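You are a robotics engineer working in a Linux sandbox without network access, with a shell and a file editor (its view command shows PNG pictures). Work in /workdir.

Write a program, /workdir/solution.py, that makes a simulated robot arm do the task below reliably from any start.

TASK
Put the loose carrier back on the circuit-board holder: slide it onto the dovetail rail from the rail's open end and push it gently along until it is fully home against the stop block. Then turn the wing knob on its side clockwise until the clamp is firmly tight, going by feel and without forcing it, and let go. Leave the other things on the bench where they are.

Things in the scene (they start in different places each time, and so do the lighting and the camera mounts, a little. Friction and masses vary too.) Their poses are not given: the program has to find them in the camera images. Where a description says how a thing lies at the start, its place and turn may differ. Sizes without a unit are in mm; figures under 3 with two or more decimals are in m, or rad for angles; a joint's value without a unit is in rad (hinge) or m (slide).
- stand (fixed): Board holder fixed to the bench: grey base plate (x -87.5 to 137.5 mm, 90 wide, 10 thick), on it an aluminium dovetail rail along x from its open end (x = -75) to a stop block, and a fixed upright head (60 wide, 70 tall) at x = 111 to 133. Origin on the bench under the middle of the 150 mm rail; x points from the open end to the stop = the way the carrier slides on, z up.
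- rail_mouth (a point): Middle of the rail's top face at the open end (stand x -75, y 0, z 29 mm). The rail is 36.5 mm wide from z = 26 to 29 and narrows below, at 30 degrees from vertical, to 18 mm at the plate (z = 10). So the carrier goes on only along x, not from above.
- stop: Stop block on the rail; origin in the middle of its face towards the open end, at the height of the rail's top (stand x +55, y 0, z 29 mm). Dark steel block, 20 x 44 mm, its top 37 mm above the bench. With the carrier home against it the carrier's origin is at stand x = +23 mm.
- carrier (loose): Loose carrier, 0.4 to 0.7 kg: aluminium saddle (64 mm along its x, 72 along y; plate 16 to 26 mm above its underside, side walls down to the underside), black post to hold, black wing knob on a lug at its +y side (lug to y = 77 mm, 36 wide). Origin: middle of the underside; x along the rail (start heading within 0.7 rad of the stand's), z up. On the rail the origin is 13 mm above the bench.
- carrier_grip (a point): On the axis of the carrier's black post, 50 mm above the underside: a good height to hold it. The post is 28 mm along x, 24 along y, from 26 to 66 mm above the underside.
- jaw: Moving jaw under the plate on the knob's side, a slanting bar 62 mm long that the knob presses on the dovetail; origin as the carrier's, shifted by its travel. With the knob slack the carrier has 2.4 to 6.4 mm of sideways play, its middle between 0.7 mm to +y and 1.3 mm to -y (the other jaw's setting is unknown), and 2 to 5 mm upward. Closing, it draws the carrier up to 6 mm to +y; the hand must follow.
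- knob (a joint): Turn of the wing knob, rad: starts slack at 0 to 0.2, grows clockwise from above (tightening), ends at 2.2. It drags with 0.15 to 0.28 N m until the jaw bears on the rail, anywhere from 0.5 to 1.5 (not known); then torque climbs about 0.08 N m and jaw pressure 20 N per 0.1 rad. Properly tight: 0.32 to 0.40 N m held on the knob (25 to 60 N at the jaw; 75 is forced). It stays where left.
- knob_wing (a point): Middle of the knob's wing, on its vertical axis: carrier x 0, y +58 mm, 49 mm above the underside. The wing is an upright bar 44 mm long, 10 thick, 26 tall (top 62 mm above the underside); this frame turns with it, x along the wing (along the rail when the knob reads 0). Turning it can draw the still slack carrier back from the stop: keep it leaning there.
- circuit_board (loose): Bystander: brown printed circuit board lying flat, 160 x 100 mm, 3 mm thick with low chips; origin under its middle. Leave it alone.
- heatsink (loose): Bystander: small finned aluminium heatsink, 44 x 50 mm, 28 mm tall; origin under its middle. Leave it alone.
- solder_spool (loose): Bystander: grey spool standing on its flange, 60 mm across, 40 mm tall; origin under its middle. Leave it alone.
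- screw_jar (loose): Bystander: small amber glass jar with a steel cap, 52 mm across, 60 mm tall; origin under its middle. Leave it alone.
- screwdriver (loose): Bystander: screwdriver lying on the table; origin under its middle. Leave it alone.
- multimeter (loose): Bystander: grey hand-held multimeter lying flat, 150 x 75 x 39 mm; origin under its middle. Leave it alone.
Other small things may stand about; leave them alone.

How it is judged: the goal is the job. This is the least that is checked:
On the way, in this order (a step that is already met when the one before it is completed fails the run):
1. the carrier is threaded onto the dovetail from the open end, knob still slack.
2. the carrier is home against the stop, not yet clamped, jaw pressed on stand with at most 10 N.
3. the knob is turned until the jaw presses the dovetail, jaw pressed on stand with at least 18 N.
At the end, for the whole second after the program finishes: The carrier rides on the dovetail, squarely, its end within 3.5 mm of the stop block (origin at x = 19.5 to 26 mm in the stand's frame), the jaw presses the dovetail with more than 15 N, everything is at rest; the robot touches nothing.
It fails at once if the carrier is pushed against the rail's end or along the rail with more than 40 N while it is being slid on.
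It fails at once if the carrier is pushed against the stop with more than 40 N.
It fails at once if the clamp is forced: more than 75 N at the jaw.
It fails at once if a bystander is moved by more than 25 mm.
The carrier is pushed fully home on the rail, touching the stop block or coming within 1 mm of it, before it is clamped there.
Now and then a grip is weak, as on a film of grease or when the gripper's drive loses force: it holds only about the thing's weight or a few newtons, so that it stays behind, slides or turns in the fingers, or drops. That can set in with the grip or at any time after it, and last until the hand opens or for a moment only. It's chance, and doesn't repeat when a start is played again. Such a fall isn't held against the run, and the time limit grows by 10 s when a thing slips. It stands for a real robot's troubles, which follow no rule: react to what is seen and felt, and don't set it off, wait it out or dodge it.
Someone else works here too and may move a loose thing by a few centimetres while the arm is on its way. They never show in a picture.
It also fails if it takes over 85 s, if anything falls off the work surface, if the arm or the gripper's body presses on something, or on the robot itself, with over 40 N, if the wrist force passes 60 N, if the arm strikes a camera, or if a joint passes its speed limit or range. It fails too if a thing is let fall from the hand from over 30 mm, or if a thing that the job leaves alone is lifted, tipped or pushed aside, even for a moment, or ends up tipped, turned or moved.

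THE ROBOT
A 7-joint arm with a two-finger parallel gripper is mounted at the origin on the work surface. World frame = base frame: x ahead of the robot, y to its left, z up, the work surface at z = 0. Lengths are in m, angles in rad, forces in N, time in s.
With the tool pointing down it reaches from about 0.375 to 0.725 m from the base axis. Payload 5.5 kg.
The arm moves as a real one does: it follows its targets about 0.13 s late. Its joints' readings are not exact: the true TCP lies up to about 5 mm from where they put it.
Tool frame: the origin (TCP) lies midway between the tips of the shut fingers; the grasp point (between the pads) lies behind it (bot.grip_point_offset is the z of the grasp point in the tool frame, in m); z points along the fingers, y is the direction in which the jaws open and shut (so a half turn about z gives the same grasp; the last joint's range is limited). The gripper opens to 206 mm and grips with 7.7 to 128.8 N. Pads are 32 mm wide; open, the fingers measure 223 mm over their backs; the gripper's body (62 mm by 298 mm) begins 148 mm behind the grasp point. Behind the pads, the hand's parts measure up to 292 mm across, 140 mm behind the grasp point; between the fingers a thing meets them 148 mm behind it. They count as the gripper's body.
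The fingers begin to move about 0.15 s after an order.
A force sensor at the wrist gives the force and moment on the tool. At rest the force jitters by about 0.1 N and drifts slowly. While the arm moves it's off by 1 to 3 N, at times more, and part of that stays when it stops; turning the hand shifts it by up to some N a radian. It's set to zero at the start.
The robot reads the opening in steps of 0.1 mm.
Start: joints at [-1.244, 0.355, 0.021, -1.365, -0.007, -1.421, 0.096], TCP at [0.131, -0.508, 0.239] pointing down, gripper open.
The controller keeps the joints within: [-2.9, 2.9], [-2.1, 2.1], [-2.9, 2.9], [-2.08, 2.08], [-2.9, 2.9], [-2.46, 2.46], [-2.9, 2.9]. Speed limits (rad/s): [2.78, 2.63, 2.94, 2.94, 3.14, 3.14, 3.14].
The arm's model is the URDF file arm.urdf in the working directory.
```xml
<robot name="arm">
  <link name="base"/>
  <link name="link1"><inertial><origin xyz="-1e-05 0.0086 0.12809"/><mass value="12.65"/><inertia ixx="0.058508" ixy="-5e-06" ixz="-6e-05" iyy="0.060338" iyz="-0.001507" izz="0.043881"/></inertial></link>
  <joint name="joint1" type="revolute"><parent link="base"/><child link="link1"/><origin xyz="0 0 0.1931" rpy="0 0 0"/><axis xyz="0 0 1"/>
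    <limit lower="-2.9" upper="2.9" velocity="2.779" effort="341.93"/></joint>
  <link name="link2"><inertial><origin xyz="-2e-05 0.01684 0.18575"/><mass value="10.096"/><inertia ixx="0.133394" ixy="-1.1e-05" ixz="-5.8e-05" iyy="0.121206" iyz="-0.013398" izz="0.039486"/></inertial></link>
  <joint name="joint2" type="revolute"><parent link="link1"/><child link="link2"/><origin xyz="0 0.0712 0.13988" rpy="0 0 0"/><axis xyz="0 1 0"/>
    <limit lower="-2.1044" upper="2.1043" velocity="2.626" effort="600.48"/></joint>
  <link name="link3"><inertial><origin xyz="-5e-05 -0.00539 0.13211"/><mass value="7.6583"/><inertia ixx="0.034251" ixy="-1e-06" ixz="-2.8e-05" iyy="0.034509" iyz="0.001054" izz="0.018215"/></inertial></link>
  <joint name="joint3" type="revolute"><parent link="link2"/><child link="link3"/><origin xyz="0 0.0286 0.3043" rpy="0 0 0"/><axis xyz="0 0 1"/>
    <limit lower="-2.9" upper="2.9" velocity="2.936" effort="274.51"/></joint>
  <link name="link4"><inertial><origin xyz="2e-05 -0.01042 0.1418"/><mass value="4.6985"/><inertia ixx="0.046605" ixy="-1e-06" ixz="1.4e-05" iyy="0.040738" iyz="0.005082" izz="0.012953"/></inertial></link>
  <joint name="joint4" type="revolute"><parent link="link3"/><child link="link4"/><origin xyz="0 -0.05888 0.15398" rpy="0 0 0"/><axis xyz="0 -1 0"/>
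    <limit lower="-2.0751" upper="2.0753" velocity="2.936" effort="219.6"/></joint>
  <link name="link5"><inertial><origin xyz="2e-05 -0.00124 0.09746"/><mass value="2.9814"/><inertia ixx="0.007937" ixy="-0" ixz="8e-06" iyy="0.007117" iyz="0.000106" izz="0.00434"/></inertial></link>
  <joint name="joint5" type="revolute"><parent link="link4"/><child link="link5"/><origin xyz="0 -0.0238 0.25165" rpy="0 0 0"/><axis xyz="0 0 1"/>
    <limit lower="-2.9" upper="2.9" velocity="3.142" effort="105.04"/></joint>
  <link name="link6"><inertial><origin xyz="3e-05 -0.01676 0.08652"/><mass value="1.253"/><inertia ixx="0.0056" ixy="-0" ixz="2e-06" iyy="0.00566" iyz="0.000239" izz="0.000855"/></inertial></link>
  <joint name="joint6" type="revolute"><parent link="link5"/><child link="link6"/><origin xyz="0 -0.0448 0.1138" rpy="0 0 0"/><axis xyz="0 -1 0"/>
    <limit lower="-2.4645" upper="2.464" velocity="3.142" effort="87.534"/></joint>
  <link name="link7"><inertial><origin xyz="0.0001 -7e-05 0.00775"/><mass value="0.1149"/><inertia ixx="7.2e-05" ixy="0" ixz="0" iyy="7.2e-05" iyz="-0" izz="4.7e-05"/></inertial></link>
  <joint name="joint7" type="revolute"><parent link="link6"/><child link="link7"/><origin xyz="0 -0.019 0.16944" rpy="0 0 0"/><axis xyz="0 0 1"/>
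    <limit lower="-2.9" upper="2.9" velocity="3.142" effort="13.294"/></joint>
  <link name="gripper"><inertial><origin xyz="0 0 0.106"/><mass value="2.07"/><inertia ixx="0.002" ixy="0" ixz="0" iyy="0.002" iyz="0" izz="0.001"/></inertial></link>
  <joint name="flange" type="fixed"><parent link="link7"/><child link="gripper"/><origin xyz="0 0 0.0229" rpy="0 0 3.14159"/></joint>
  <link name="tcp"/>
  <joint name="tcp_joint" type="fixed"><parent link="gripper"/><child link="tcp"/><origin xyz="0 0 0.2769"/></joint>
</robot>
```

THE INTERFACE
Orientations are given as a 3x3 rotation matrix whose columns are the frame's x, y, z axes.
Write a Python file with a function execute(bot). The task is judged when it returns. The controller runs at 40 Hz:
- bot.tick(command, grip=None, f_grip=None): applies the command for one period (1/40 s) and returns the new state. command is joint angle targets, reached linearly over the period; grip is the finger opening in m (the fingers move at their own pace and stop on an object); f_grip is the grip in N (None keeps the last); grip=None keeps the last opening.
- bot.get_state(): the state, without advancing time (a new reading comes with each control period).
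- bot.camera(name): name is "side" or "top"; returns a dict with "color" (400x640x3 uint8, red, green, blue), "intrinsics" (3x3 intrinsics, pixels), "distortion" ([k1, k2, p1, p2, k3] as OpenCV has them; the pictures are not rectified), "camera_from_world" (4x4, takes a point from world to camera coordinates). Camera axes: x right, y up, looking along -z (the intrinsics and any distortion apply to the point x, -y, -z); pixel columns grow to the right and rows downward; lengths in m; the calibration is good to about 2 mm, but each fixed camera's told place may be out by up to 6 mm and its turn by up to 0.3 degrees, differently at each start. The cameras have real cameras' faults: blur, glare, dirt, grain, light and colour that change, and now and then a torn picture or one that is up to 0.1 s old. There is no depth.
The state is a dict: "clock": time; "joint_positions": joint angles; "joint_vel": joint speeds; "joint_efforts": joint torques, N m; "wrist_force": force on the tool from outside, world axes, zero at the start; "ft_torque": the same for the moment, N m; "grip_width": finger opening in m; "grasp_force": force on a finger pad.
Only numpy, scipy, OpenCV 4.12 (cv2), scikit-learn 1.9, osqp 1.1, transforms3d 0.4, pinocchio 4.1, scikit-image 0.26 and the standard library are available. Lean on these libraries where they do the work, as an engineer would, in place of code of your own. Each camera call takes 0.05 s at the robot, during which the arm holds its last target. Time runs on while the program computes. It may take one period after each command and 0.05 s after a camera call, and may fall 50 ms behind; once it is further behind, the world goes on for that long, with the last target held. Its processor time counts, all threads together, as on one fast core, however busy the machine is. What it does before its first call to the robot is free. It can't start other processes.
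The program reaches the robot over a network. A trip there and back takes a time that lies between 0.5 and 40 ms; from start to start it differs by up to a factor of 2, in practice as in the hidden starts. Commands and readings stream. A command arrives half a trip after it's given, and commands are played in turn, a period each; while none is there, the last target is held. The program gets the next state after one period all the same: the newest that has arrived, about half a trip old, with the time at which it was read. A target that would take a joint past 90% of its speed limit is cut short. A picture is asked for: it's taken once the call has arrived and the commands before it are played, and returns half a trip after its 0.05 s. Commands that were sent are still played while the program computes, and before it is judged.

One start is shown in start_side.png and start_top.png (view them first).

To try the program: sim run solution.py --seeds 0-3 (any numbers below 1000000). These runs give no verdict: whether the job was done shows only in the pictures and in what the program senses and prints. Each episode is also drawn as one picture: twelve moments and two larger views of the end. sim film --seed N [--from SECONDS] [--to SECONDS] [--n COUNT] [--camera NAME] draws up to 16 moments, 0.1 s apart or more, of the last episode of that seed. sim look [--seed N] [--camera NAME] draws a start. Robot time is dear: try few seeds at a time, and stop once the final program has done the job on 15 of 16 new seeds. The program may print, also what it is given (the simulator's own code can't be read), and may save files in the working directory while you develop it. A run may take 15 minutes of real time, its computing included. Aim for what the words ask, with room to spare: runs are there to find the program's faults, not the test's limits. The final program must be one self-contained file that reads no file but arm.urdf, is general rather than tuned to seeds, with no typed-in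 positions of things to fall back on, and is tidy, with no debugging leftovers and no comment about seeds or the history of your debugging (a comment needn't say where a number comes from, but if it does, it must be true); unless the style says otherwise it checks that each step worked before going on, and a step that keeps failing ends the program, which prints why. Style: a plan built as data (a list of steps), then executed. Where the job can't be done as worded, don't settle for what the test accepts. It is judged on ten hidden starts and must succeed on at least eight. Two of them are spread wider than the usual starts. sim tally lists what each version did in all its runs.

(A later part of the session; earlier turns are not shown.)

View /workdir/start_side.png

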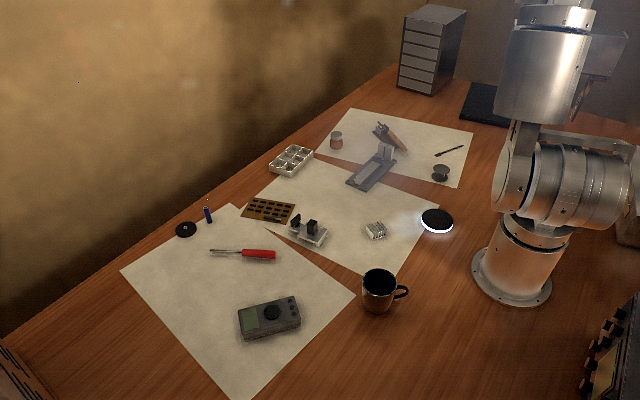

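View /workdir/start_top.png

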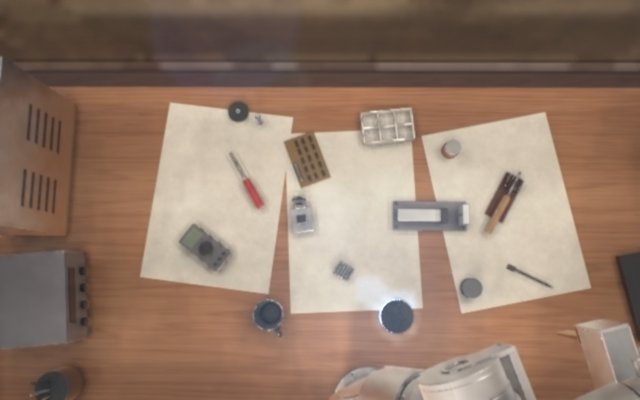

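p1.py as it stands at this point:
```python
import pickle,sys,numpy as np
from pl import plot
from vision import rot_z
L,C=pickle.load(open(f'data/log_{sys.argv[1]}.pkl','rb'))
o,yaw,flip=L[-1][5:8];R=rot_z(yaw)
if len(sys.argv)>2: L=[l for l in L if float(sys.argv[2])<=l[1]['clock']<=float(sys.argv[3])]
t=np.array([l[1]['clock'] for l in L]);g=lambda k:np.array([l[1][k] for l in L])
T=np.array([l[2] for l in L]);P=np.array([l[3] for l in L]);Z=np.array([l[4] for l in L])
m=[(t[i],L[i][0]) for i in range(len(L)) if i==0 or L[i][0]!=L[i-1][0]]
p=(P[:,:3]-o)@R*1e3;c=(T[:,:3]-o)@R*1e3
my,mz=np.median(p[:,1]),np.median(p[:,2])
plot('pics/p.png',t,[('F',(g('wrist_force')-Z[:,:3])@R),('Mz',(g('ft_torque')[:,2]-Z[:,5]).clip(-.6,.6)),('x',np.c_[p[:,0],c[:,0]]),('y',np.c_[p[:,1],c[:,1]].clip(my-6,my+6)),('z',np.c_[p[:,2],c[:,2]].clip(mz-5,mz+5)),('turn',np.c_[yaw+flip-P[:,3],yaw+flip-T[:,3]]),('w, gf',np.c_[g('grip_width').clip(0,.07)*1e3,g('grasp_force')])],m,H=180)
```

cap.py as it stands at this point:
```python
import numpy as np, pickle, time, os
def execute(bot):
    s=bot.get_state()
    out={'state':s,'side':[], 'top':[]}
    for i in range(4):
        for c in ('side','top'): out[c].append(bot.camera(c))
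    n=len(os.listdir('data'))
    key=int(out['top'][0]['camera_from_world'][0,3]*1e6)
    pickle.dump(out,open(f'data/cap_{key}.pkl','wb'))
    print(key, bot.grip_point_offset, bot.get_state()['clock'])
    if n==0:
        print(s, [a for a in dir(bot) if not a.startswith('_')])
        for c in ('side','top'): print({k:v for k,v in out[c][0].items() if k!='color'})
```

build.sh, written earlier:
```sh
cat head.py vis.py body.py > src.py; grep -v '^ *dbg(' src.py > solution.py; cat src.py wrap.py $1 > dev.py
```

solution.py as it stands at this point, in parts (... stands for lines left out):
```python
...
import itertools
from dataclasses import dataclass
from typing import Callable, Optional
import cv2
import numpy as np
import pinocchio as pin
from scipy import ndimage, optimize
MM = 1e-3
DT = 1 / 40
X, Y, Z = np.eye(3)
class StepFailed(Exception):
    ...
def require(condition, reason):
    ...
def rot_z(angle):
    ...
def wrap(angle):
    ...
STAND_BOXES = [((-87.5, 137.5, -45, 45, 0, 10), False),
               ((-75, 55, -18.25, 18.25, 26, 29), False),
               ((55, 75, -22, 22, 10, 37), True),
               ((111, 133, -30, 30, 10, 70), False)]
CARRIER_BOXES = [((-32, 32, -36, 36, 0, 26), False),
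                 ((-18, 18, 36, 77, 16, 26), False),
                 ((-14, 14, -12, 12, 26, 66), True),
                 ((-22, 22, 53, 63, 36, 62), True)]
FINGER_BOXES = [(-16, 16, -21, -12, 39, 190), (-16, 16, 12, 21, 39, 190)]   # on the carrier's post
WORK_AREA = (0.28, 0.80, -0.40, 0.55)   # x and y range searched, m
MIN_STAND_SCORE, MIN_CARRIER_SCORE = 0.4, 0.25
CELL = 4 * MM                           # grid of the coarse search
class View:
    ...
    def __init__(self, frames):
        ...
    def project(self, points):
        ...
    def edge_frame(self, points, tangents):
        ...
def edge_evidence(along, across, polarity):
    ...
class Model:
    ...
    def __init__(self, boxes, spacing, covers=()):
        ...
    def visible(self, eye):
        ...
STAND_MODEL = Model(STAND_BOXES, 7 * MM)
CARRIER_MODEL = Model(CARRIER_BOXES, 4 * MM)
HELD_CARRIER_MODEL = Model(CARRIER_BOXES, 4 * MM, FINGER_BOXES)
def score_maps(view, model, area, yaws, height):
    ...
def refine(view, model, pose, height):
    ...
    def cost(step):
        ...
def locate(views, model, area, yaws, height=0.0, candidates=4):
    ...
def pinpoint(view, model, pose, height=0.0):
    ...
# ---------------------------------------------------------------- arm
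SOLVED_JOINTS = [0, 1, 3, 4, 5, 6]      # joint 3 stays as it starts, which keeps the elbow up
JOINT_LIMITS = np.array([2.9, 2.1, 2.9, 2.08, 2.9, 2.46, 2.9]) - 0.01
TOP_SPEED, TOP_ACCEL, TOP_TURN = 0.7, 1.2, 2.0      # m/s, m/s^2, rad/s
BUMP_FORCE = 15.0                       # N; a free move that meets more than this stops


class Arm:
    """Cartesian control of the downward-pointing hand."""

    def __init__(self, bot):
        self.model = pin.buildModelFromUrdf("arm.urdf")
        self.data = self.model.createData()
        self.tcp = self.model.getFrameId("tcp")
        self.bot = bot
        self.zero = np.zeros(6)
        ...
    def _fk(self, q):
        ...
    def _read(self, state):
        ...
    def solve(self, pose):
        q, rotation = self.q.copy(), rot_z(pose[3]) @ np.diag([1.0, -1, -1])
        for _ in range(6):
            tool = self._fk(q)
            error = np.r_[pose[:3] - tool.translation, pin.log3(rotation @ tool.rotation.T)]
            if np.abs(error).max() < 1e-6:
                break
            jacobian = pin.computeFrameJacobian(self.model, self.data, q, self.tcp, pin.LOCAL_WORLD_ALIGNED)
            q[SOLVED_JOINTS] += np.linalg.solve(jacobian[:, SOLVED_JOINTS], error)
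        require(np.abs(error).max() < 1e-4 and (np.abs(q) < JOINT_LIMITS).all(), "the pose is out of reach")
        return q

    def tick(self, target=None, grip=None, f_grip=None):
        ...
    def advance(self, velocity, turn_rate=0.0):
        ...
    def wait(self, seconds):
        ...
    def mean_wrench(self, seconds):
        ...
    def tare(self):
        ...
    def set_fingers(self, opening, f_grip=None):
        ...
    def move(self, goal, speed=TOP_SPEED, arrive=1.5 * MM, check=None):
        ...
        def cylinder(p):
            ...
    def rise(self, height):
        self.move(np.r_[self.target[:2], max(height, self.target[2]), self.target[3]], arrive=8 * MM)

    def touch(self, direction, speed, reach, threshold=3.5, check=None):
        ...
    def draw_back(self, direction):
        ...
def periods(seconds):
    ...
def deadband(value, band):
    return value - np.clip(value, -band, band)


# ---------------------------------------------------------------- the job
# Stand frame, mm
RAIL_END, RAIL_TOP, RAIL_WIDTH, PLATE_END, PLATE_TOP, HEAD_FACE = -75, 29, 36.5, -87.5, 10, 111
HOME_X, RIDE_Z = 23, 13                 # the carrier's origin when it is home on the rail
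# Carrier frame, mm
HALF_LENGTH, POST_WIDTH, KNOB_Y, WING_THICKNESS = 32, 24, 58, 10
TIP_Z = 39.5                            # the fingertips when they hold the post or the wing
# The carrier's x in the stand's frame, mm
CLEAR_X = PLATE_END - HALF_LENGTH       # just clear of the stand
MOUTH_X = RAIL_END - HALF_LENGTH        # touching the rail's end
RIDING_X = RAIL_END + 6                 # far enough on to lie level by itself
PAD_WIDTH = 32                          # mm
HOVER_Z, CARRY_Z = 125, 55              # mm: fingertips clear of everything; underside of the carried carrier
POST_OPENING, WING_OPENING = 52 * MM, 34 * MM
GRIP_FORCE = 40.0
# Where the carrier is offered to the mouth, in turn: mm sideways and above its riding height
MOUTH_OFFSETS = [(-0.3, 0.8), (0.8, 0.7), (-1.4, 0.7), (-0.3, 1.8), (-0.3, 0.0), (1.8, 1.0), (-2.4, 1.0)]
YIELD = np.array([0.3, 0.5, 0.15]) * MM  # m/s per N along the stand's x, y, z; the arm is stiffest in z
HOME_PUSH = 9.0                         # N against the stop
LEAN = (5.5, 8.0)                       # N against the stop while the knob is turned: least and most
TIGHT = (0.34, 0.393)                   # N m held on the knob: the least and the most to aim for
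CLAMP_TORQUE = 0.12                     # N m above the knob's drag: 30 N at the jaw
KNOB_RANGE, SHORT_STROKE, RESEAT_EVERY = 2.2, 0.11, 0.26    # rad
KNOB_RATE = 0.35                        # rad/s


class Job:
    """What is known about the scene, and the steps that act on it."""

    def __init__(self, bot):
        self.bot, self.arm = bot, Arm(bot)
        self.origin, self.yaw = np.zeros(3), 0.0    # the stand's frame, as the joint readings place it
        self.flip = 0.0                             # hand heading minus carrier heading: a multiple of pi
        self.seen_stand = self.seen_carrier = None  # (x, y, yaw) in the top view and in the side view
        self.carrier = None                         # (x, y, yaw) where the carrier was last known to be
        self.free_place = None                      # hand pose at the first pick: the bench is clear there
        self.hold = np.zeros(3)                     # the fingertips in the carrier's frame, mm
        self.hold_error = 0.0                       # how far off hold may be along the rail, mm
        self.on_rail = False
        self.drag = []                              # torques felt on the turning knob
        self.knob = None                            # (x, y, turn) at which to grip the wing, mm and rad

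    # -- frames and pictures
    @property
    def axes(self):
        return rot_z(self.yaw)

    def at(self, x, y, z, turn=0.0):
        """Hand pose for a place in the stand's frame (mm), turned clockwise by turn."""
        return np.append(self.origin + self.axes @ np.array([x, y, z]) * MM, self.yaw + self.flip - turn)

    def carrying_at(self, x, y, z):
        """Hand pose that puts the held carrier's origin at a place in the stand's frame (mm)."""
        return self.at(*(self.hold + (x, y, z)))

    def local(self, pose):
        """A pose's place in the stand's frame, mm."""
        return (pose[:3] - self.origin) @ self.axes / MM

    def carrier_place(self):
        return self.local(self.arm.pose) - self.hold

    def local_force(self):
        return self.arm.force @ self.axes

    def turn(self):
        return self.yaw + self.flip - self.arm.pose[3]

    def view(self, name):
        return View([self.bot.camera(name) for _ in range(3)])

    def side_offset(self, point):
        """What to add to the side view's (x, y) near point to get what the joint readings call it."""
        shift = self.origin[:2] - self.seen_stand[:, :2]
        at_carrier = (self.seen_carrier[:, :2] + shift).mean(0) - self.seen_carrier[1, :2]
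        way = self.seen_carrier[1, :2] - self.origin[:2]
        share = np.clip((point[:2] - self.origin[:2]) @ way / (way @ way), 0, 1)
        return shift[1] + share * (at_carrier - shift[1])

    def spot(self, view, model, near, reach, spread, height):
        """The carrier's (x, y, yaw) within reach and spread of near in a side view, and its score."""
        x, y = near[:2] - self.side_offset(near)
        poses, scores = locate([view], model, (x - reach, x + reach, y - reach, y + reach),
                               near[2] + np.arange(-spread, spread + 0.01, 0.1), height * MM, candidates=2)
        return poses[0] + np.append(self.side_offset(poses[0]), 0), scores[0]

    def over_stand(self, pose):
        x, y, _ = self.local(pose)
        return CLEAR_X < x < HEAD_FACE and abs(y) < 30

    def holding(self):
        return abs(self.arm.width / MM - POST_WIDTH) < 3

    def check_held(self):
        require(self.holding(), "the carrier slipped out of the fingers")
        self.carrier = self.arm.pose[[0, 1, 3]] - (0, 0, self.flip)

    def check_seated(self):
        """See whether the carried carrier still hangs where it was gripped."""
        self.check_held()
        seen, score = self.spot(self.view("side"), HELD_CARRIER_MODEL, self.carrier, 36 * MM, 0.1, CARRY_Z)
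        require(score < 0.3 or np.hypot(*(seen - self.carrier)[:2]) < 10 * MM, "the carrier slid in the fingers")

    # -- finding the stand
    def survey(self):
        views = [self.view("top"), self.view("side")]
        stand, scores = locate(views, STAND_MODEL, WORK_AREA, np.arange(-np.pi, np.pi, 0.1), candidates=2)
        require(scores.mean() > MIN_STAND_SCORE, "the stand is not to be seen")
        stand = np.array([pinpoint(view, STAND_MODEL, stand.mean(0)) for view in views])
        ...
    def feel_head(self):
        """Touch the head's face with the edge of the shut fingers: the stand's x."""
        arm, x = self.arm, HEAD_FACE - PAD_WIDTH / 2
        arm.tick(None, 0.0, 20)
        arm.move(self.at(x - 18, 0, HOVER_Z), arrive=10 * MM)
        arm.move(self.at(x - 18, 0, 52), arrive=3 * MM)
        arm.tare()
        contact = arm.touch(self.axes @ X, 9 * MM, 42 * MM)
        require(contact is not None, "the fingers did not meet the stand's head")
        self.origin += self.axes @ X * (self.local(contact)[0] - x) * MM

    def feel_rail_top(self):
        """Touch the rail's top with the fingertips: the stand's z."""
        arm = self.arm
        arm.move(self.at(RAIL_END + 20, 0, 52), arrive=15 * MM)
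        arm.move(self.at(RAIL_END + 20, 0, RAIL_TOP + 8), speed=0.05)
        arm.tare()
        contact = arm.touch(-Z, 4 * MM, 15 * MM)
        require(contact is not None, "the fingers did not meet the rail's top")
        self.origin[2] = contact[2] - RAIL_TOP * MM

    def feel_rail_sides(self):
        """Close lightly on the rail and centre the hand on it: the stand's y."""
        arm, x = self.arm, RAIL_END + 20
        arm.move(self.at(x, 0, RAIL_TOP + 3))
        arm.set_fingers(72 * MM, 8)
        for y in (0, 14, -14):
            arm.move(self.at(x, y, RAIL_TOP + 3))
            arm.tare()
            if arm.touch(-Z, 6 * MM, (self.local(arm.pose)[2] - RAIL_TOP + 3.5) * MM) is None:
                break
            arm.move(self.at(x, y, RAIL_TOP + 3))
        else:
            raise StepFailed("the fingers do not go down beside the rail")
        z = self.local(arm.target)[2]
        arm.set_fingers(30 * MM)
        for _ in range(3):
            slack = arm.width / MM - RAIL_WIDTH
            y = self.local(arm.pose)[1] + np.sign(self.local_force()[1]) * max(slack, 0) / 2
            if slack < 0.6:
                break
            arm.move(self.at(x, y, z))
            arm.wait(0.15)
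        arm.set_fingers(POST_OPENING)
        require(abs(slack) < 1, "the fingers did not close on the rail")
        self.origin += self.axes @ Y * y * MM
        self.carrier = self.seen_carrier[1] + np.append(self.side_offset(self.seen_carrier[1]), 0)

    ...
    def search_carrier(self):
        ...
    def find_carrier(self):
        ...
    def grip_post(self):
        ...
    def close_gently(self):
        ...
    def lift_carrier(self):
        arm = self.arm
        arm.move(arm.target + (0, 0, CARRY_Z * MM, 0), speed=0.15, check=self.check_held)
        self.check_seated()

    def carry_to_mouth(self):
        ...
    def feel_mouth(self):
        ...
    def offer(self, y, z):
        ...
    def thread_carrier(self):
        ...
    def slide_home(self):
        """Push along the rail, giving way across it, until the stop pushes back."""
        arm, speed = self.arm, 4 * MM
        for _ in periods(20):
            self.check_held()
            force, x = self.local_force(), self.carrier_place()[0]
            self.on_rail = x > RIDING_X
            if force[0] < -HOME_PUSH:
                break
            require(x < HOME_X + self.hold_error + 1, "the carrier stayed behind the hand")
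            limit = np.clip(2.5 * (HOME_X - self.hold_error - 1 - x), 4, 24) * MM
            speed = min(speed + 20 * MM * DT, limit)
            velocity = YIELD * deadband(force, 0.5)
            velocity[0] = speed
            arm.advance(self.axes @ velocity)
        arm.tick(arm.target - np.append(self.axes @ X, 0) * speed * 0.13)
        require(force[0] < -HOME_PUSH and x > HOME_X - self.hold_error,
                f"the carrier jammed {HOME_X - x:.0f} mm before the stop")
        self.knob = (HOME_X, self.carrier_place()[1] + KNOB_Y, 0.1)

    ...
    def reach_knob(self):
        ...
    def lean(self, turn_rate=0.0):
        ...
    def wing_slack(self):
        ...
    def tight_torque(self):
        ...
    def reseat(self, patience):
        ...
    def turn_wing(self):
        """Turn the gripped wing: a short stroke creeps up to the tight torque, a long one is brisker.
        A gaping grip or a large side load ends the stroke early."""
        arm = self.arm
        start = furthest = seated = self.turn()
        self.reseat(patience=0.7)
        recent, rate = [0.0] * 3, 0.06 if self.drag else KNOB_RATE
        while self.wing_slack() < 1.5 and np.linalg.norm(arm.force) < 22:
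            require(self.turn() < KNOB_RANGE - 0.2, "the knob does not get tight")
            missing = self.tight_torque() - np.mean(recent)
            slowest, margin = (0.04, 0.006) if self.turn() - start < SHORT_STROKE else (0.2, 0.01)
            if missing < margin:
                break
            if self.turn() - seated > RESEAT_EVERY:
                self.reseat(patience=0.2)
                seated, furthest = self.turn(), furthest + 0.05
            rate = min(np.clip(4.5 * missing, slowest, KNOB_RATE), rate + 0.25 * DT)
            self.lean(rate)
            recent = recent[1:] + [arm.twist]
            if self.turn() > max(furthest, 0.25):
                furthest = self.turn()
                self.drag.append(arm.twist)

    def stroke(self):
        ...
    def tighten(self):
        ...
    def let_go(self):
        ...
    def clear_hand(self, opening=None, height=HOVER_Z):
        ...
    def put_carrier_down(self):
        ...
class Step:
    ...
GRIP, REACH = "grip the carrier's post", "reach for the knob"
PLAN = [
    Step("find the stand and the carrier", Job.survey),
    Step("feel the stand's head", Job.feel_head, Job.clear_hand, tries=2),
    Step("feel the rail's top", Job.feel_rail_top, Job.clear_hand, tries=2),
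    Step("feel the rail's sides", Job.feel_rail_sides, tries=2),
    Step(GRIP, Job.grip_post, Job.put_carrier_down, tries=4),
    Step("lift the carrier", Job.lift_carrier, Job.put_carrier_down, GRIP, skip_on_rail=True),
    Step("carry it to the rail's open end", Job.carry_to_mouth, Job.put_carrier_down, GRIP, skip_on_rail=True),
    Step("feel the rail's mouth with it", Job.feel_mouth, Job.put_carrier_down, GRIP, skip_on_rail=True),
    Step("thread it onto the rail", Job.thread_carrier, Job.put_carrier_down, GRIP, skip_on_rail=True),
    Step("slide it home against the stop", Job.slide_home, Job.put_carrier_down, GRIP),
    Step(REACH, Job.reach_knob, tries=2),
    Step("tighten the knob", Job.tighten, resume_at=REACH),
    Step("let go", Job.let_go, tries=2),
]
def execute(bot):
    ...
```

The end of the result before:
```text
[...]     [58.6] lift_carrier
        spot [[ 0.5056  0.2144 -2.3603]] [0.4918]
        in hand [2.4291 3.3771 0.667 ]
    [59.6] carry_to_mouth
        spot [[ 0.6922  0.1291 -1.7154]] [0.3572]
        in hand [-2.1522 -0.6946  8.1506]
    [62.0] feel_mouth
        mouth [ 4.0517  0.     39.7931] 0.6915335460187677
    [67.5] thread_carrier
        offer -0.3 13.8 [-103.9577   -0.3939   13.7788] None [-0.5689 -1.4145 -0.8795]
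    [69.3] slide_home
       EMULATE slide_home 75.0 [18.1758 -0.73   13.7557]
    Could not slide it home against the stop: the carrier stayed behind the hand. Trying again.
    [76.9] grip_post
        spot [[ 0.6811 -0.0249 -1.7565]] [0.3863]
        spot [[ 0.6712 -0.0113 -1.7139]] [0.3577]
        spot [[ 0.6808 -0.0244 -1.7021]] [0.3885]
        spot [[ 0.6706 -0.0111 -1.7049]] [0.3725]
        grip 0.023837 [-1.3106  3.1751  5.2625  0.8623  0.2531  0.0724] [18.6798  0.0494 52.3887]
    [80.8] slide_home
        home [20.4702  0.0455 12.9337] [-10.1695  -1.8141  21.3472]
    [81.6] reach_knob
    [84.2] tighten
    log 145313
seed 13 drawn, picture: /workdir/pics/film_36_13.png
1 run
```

```bash
cd /workdir; python3 p1.py 128003 14 18.5; cat > r.py <<'E'
import numpy as np, pinocchio as pin
m=pin.buildModelFromUrdf('arm.urdf');d=m.createData()
for q4 in(-2.07,-2.05,-.35,-.2):
    pin.forwardKinematics(m,d,np.array([0,0,.021,q4,0,0,0.]));w=d.oMi[6].translation; print(q4,w,np.hypot(w[0],w[2]-.33298))
    D=np.hypot(w[0],w[2]-.33298)
    print([ (z,round(float(np.hypot(np.sqrt(D*D-(z+.46924-.33298)**2),w[1]-.019)),3)) for z in(.025,.04,.052,.09,.125)])
E
python3 r.py
```

View /workdir/pics/p.png

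```text
-2.07 [ 0.3234581  -0.0209145   0.61630938] 0.4300007972649115
[(0.025, 0.401), (0.04, 0.394), (0.052, 0.389), (0.09, 0.368), (0.125, 0.344)]
-2.05 [ 0.32689196 -0.02084237  0.62276098] 0.436842502084696
[(0.025, 0.408), (0.04, 0.402), (0.052, 0.396), (0.09, 0.376), (0.125, 0.352)]
-0.35 [ 0.12796126 -0.02502053  1.13455376] 0.8117232118057959
[(0.025, 0.797), (0.04, 0.794), (0.052, 0.791), (0.09, 0.781), (0.125, 0.77)]
-0.2 [ 0.07526458 -0.02612733  1.14942533] 0.819907150568658
[(0.025, 0.805), (0.04, 0.802), (0.052, 0.799), (0.09, 0.789), (0.125, 0.778)]
```

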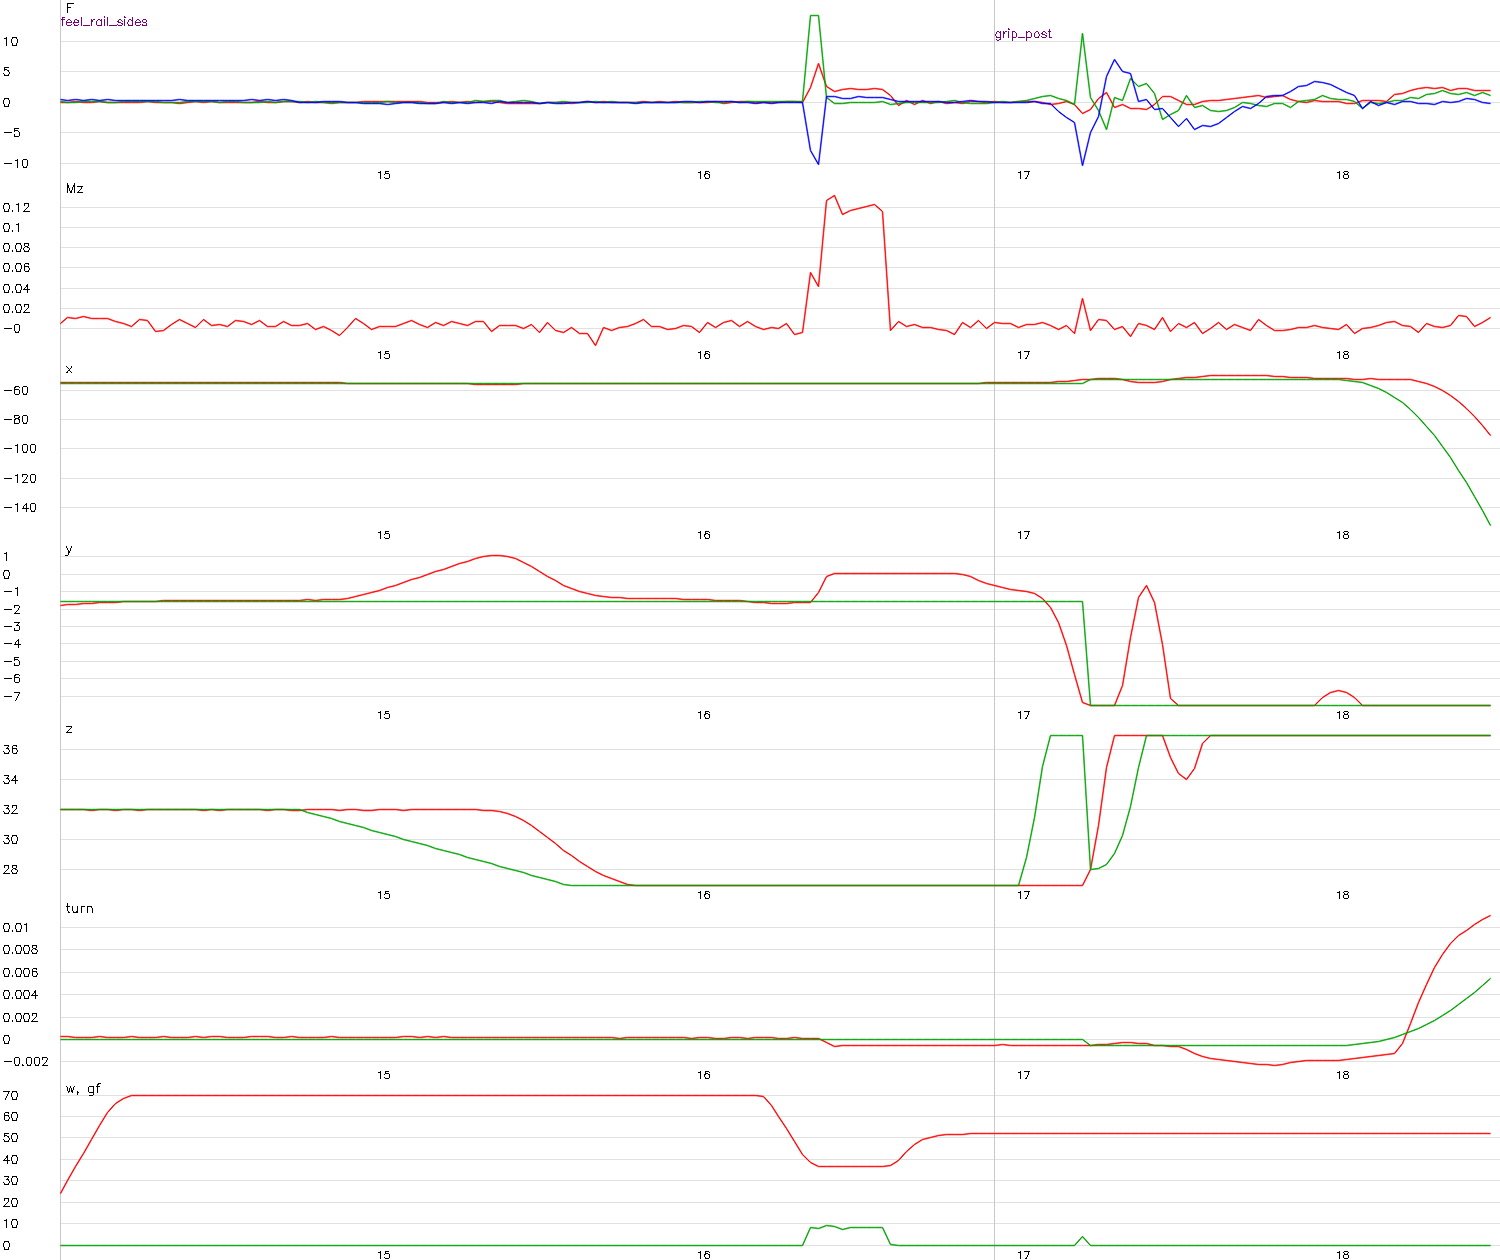

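```bash
cd /workdir; python3 - <<'E'
s=open('body.py').read()
def rep(a,b):
    global s
    assert s.count(a)==1,a
    s=s.replace(a,b)
rep('''

class Arm:''','''SHOULDER_Z, WRIST_TO_TCP = 0.333, 0.469
WRIST_RANGE = np.array([0.437, 0.812])  # from the shoulder, with the elbow folded and nearly straight


def hand_rotation(pose):
    """Straight down, but for the small tilt it takes to get to a place at the limit of the arm's reach."""
    x, y, z, heading = pose
    radius = np.hypot(x, y)
    inner, outer = np.sqrt(np.maximum(WRIST_RANGE ** 2 - (z + WRIST_TO_TCP - SHOULDER_Z) ** 2, 0))
    tilt = (np.clip(radius, inner, outer) - radius) / WRIST_TO_TCP
    return pin.exp3(tilt / radius * np.array([-y, x, 0])) @ rot_z(heading) @ np.diag([1.0, -1, -1])


class Arm:''')
rep("rot_z(pose[3]) @ np.diag([1.0, -1, -1])\n        for","hand_rotation(pose)\n        for")
rep('''        arm.set_fingers(POST_OPENING)
        require(abs(slack) < 1, "the fingers did not close on the rail")
''','''        arm.tick(self.at(x, y, z))
        arm.set_fingers(64 * MM)
        arm.rise(self.at(0, 0, HOVER_Z)[2])
        require(abs(slack) < 1, "the fingers did not close on the rail")
''')
rep('''        self.move(np.r_[self.target[:2], max(height, self.target[2]), self.target[3]], arrive=8 * MM)''','''        if height > self.target[2] + MM:
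            self.move(np.r_[self.target[:2], height, self.target[3]], arrive=8 * MM)''')
rep('''        arm.move(self.at(x, 0, RAIL_TOP + 3))
        arm.set_fingers(72 * MM, 8)''','''        arm.move(self.at(x, 0, RAIL_TOP + 3), speed=0.1)
        arm.set_fingers(72 * MM, 8)''')
rep('''        arm.tare()
        arm.move(goal, speed=0.15)
''','''        arm.move(goal + (0, 0, 42 * MM, 0), arrive=4 * MM)
        require(not self.seen_elsewhere(CARRIER_MODEL, base), "the carrier was moved")
        arm.tare()
        arm.move(goal, speed=0.12)
''')
i=s.index("    def check_seated");j=s.index("    # -- finding the stand")
s=s[:i]+'''    def seen_elsewhere(self, model, height):
        """True if the side camera clearly shows the carrier, partly hidden by the hand, off its known place."""
        seen, score = self.spot(self.view("side"), model, self.carrier, 48 * MM, 0.2, height)
        dbg("in hand", (seen - self.carrier) @ self.axes * 1e3, score)
        return score > 1.2 * MIN_CARRIER_SCORE and np.hypot(*(seen - self.carrier)[:2]) > 10 * MM

    def check_seated(self):
        self.check_held()
        require(not self.seen_elsewhere(HELD_CARRIER_MODEL, CARRY_Z), "the carrier slid in the fingers")

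'''+s[j:]
rep('''        arm.move(arm.target + (0, 0, CARRY_Z * MM, 0), speed=0.15, check=self.check_held)
''','''        top = arm.target + (0, 0, CARRY_Z * MM, 0)
        for _ in periods(0.4):      # slowly at first: the joints come unstuck one by one and swing the hand
            arm.advance(15 * MM * Z)
        arm.move(top, speed=0.15, check=self.check_held)
''')
rep('''            if force[0] < -HOME_PUSH:
                break''','''            rubbing = min(0.4 * np.hypot(force[1], force[2]), HOME_PUSH)
            stopped = -force[0] > HOME_PUSH + rubbing
            if stopped:
                break''')
rep("require(force[0] < -HOME_PUSH and x >","require(stopped and x >")
rep("HOME_PUSH = 9.0 ","HOME_PUSH = 8.0 ")
rep('''            if self.turn() > max(furthest, 0.25):
''','''            if self.turn() > max(furthest, 0.25) and arm.twist > 0.12 and self.wing_slack() < 0.5:
''')
open('body.py','w').write(s)
E
sh build.sh
cat > cap.py <<'E'
import pickle
def execute(bot):
    out={c:[bot.camera(c) for _ in range(3)] for c in ('top','side')}
    pickle.dump(out,open(f"data/c_{abs(int(out['top'][0]['camera_from_world'][0,3]*1e6))}.pkl",'wb'))
E
sim run cap.py --seeds 100-135 | tail -1
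cat > vt2.py <<'E'
import glob,pickle,numpy as np,cv2,time
from solution import *
import solution as S, vt
cv2.setNumThreads(1); np.set_printoptions(precision=3,suppress=True,linewidth=200)
T=[]
for fn in sorted(glob.glob('data/c_*')):
    d=pickle.load(open(fn,'rb'));V=[View(d[c]) for c in('top','side')]
    sp,ss=locate(V,STAND_MODEL,WORK_AREA,np.arange(-np.pi,np.pi,.1),candidates=2)
    sp=np.array([pinpoint(v,STAND_MODEL,sp.mean(0)) for v in V])
    cp,cs=locate(V,CARRIER_MODEL,WORK_AREA,sp[:,2].mean()+np.arange(-1,1.01,.125))
    print(fn[7:13],sp[0],np.round((sp[1]-sp[0])*1e3),ss,'|',cp[1],np.round((cp[1]-cp[0]-sp[1]+sp[0])*1e3),cs,round(cp[1,2]-sp[0,2],2))
    ims=[d[c][0]['color'] for c in('top','side')]
    T.append(cv2.resize(np.hstack([vt.tile(V[0],ims[0],STAND_MODEL,sp[0],55),vt.tile(V[1],ims[1],CARRIER_MODEL,cp[1],32)]),(400,200),interpolation=cv2.INTER_AREA))
cv2.imwrite('pics/p.png',np.vstack([np.hstack(T[i:i+4]) for i in range(0,len(T)//4*4,4)]))
class B:
    def get_state(s): return dict(joint_positions=[-1.244,0.355,0.021,-1.365,-0.007,-1.421,0.096],wrist_force=np.zeros(3),ft_torque=np.zeros(3),grip_width=.2)
a=Arm(B())
for z in(.024,.052,.125):
    a=Arm(B());p0=a.target.copy();out=[]
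    for u in np.linspace(0,1,200): a.q=a.solve(p0+(np.array([.3,-.4,z,-1.3])-p0)*u)
    for r in list(np.arange(.5,.34,-.002))+list(np.arange(.34,.83,.002)):
        a.q=a.solve(np.array([.6*r,-.8*r,z,-1.3]));out.append(a.q[3])
    print(z,min(out),max(out))
E
python3 vt2.py
```

View /workdir/pics/p.png

```text
36 run
114884 [ 0.465 -0.038 -1.432] [-1. 14. 21.] [0.623 0.574] | [ 0.621  0.221 -1.415] [-1.  1. 68.] [0.399 0.397] 0.02
120018 [ 0.636 -0.033 -1.632] [-1. -5. 21.] [0.687 0.508] | [ 0.538  0.25  -1.838] [ -5.  -4. -22.] [0.325 0.457] -0.21
122959 [ 0.5   -0.068 -1.791] [ 3. -3. -2.] [0.682 0.489] | [ 0.577  0.192 -2.118] [-6.  2. 45.] [0.311 0.453] -0.33
123548 [ 0.498  0.043 -1.851] [ 3. 13. 10.] [0.693 0.475] | [ 0.445  0.268 -1.135] [ -2.  -1. -10.] [0.336 0.358] 0.72
124286 [ 0.588 -0.129 -1.444] [ 6.  8. -1.] [0.635 0.497] | [ 0.395  0.341 -1.636] [-5. -3.  7.] [0.371 0.434] -0.19
124652 [ 0.477 -0.038 -1.401] [-1.  6. -7.] [0.634 0.637] | [ 0.483  0.302 -1.132] [-0. -4. 23.] [0.316 0.414] 0.27
124896 [ 0.496  0.002 -1.33 ] [-4. -7.  6.] [0.718 0.608] | [ 0.535  0.246 -1.105] [-0. -1. -5.] [0.404 0.479] 0.23
125529 [ 0.462 -0.048 -1.654] [6. 9. 1.] [0.667 0.541] | [ 0.392  0.169 -1.237] [  0.  -2. -23.] [0.309 0.505] 0.42
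127835 [ 0.609 -0.098 -1.474] [ 0. 14. 10.] [0.637 0.564] | [ 0.452  0.193 -1.95 ] [  2.  -0. -22.] [0.22  0.534] -0.48
130240 [ 0.459 -0.035 -1.623] [-2.  6.  9.] [0.646 0.517] | [ 0.436  0.279 -1.461] [-2. -5. -8.] [0.436 0.388] 0.16
130380 [ 0.55  -0.017 -1.522] [13. 17. 11.] [0.707 0.566] | [ 0.625  0.245 -1.956] [ -5.  -5. -19.] [0.362 0.323] -0.43
130780 [ 0.567 -0.053 -1.27 ] [-4. 14. -4.] [0.697 0.607] | [ 0.405  0.268 -1.72 ] [-0. -3. 16.] [0.372 0.504] -0.45
132352 [ 0.601 -0.06  -1.856] [ -2. -15.  -4.] [0.681 0.516] | [ 0.366  0.317 -1.747] [-3. -2.  7.] [0.407 0.419] 0.11
132710 [ 0.579 -0.18  -1.473] [10.  8.  0.] [0.624 0.537] | [ 0.445  0.195 -1.202] [-6. -6. 41.] [0.311 0.422] 0.27
133765 [ 0.457 -0.079 -1.761] [ -7.  -9. -19.] [0.632 0.488] | [ 0.564  0.226 -1.887] [ -1.  -2. -34.] [0.327 0.517] -0.13
137976 [ 0.425  0.042 -1.279] [2. 0. 1.] [0.66  0.625] | [ 0.508  0.171 -1.321] [ -4.  -0. -48.] [0.336 0.462] -0.04
138412 [ 0.544 -0.005 -1.682] [ -4. -13.  -8.] [0.716 0.554] | [ 0.599  0.196 -1.891] [ 1. -1.  4.] [0.256 0.385] -0.21
142032 [ 0.597  0.033 -1.774] [3. 1. 6.] [0.714 0.556] | [ 0.493  0.265 -1.735] [-7. -1. 39.] [0.321 0.421] 0.04
143310 [ 0.568 -0.176 -1.498] [  2.  -5. -12.] [0.655 0.51 ] | [ 0.584  0.334 -1.766] [-5.  1. -0.] [0.376 0.524] -0.27
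146096 [ 0.608 -0.074 -1.352] [-4. -6. 10.] [0.682 0.562] | [ 0.444  0.273 -1.448] [-5. -4. 35.] [0.304 0.401] -0.1
146573 [ 0.602 -0.131 -1.375] [ 1. -3.  8.] [0.576 0.604] | [ 0.408  0.193 -1.742] [ -5.   1. -66.] [0.289 0.503] -0.37
151904 [ 0.501  0.004 -1.564] [-12. -14.   9.] [0.759 0.606] | [ 0.452  0.272 -1.643] [ -5.   0. -35.] [0.342 0.54 ] -0.08
153028 [ 0.509 -0.011 -1.56 ] [ 25. -17.   1.] [0.741 0.635] | [ 0.456  0.276 -1.122] [-3.  2.  5.] [0.357 0.484] 0.44
154198 [ 0.449  0.01  -1.303] [ 6. -6. -1.] [0.694 0.646] | [ 0.554  0.254 -1.736] [-1. -3.  4.] [0.303 0.531] -0.43
155408 [ 0.461  0.025 -1.656] [2. 2. 1.] [0.649 0.495] | [ 0.61   0.193 -1.642] [-4. -7. 43.] [0.284 0.351] 0.01
155462 [ 0.508 -0.116 -1.43 ] [-22.   8.  19.] [0.645 0.543] | [ 0.575  0.216 -1.558] [ -1.  -1. -12.] [0.314 0.51 ] -0.13
155764 [ 0.523 -0.099 -1.598] [ 3.  0. 31.] [0.708 0.561] | [ 0.641  0.167 -1.742] [  1.   1. -69.] [0.309 0.468] -0.14
156359 [ 0.621  0.019 -1.742] [ 13. -11.  -2.] [0.696 0.576] | [ 0.564  0.221 -2.236] [-3.  5. 25.] [0.317 0.489] -0.49
156887 [ 0.575 -0.04  -1.339] [-7.  7.  9.] [0.63  0.586] | [ 0.516  0.248 -1.218] [-0.  0. -1.] [0.301 0.515] 0.12
157978 [ 0.518  0.039 -1.756] [ 4. -0. -7.] [0.604 0.625] | [ 0.413  0.385 -0.863] [-1. -2. 33.] [0.339 0.459] 0.89
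158978 [ 0.488 -0.024 -1.505] [-1. -2.  8.] [0.721 0.552] | [ 0.418  0.25  -2.056] [ -2.   1. -31.] [0.387 0.437] -0.55
161668 [ 0.596 -0.109 -1.783] [-4.  8.  1.] [0.665 0.509] | [ 0.549  0.256 -2.056] [ -1.  -2. -18.] [0.326 0.407] -0.27
163142 [ 0.552 -0.128 -1.51 ] [-7. -7. -5.] [0.613 0.48 ] | [ 0.454  0.291 -1.268] [-7. -5. 23.] [0.388 0.377] 0.24
169878 [ 0.475 -0.07  -1.33 ] [ 0. -4. -2.] [0.582 0.552] | [ 0.428  0.182 -1.521] [-0. -3. 52.] [0.272 0.427] -0.19
174220 [ 0.595 -0.033 -1.739] [ 7. -6.  2.] [0.645 0.565] | [ 0.614  0.149 -1.244] [-6. -3. 17.] [0.361 0.538] 0.49
99208. [ 0.425  0.029 -1.674] [-2. 20.  5.] [0.694 0.627] | [ 0.409  0.348 -1.445] [-3. -5. 12.] [0.36  0.539] 0.23
0.024 -2.058865619994927 -0.36656582787824044
0.052 -2.057837053387022 -0.36632868951831943
0.125 -2.0556069451963204 -0.3659173574037353
```

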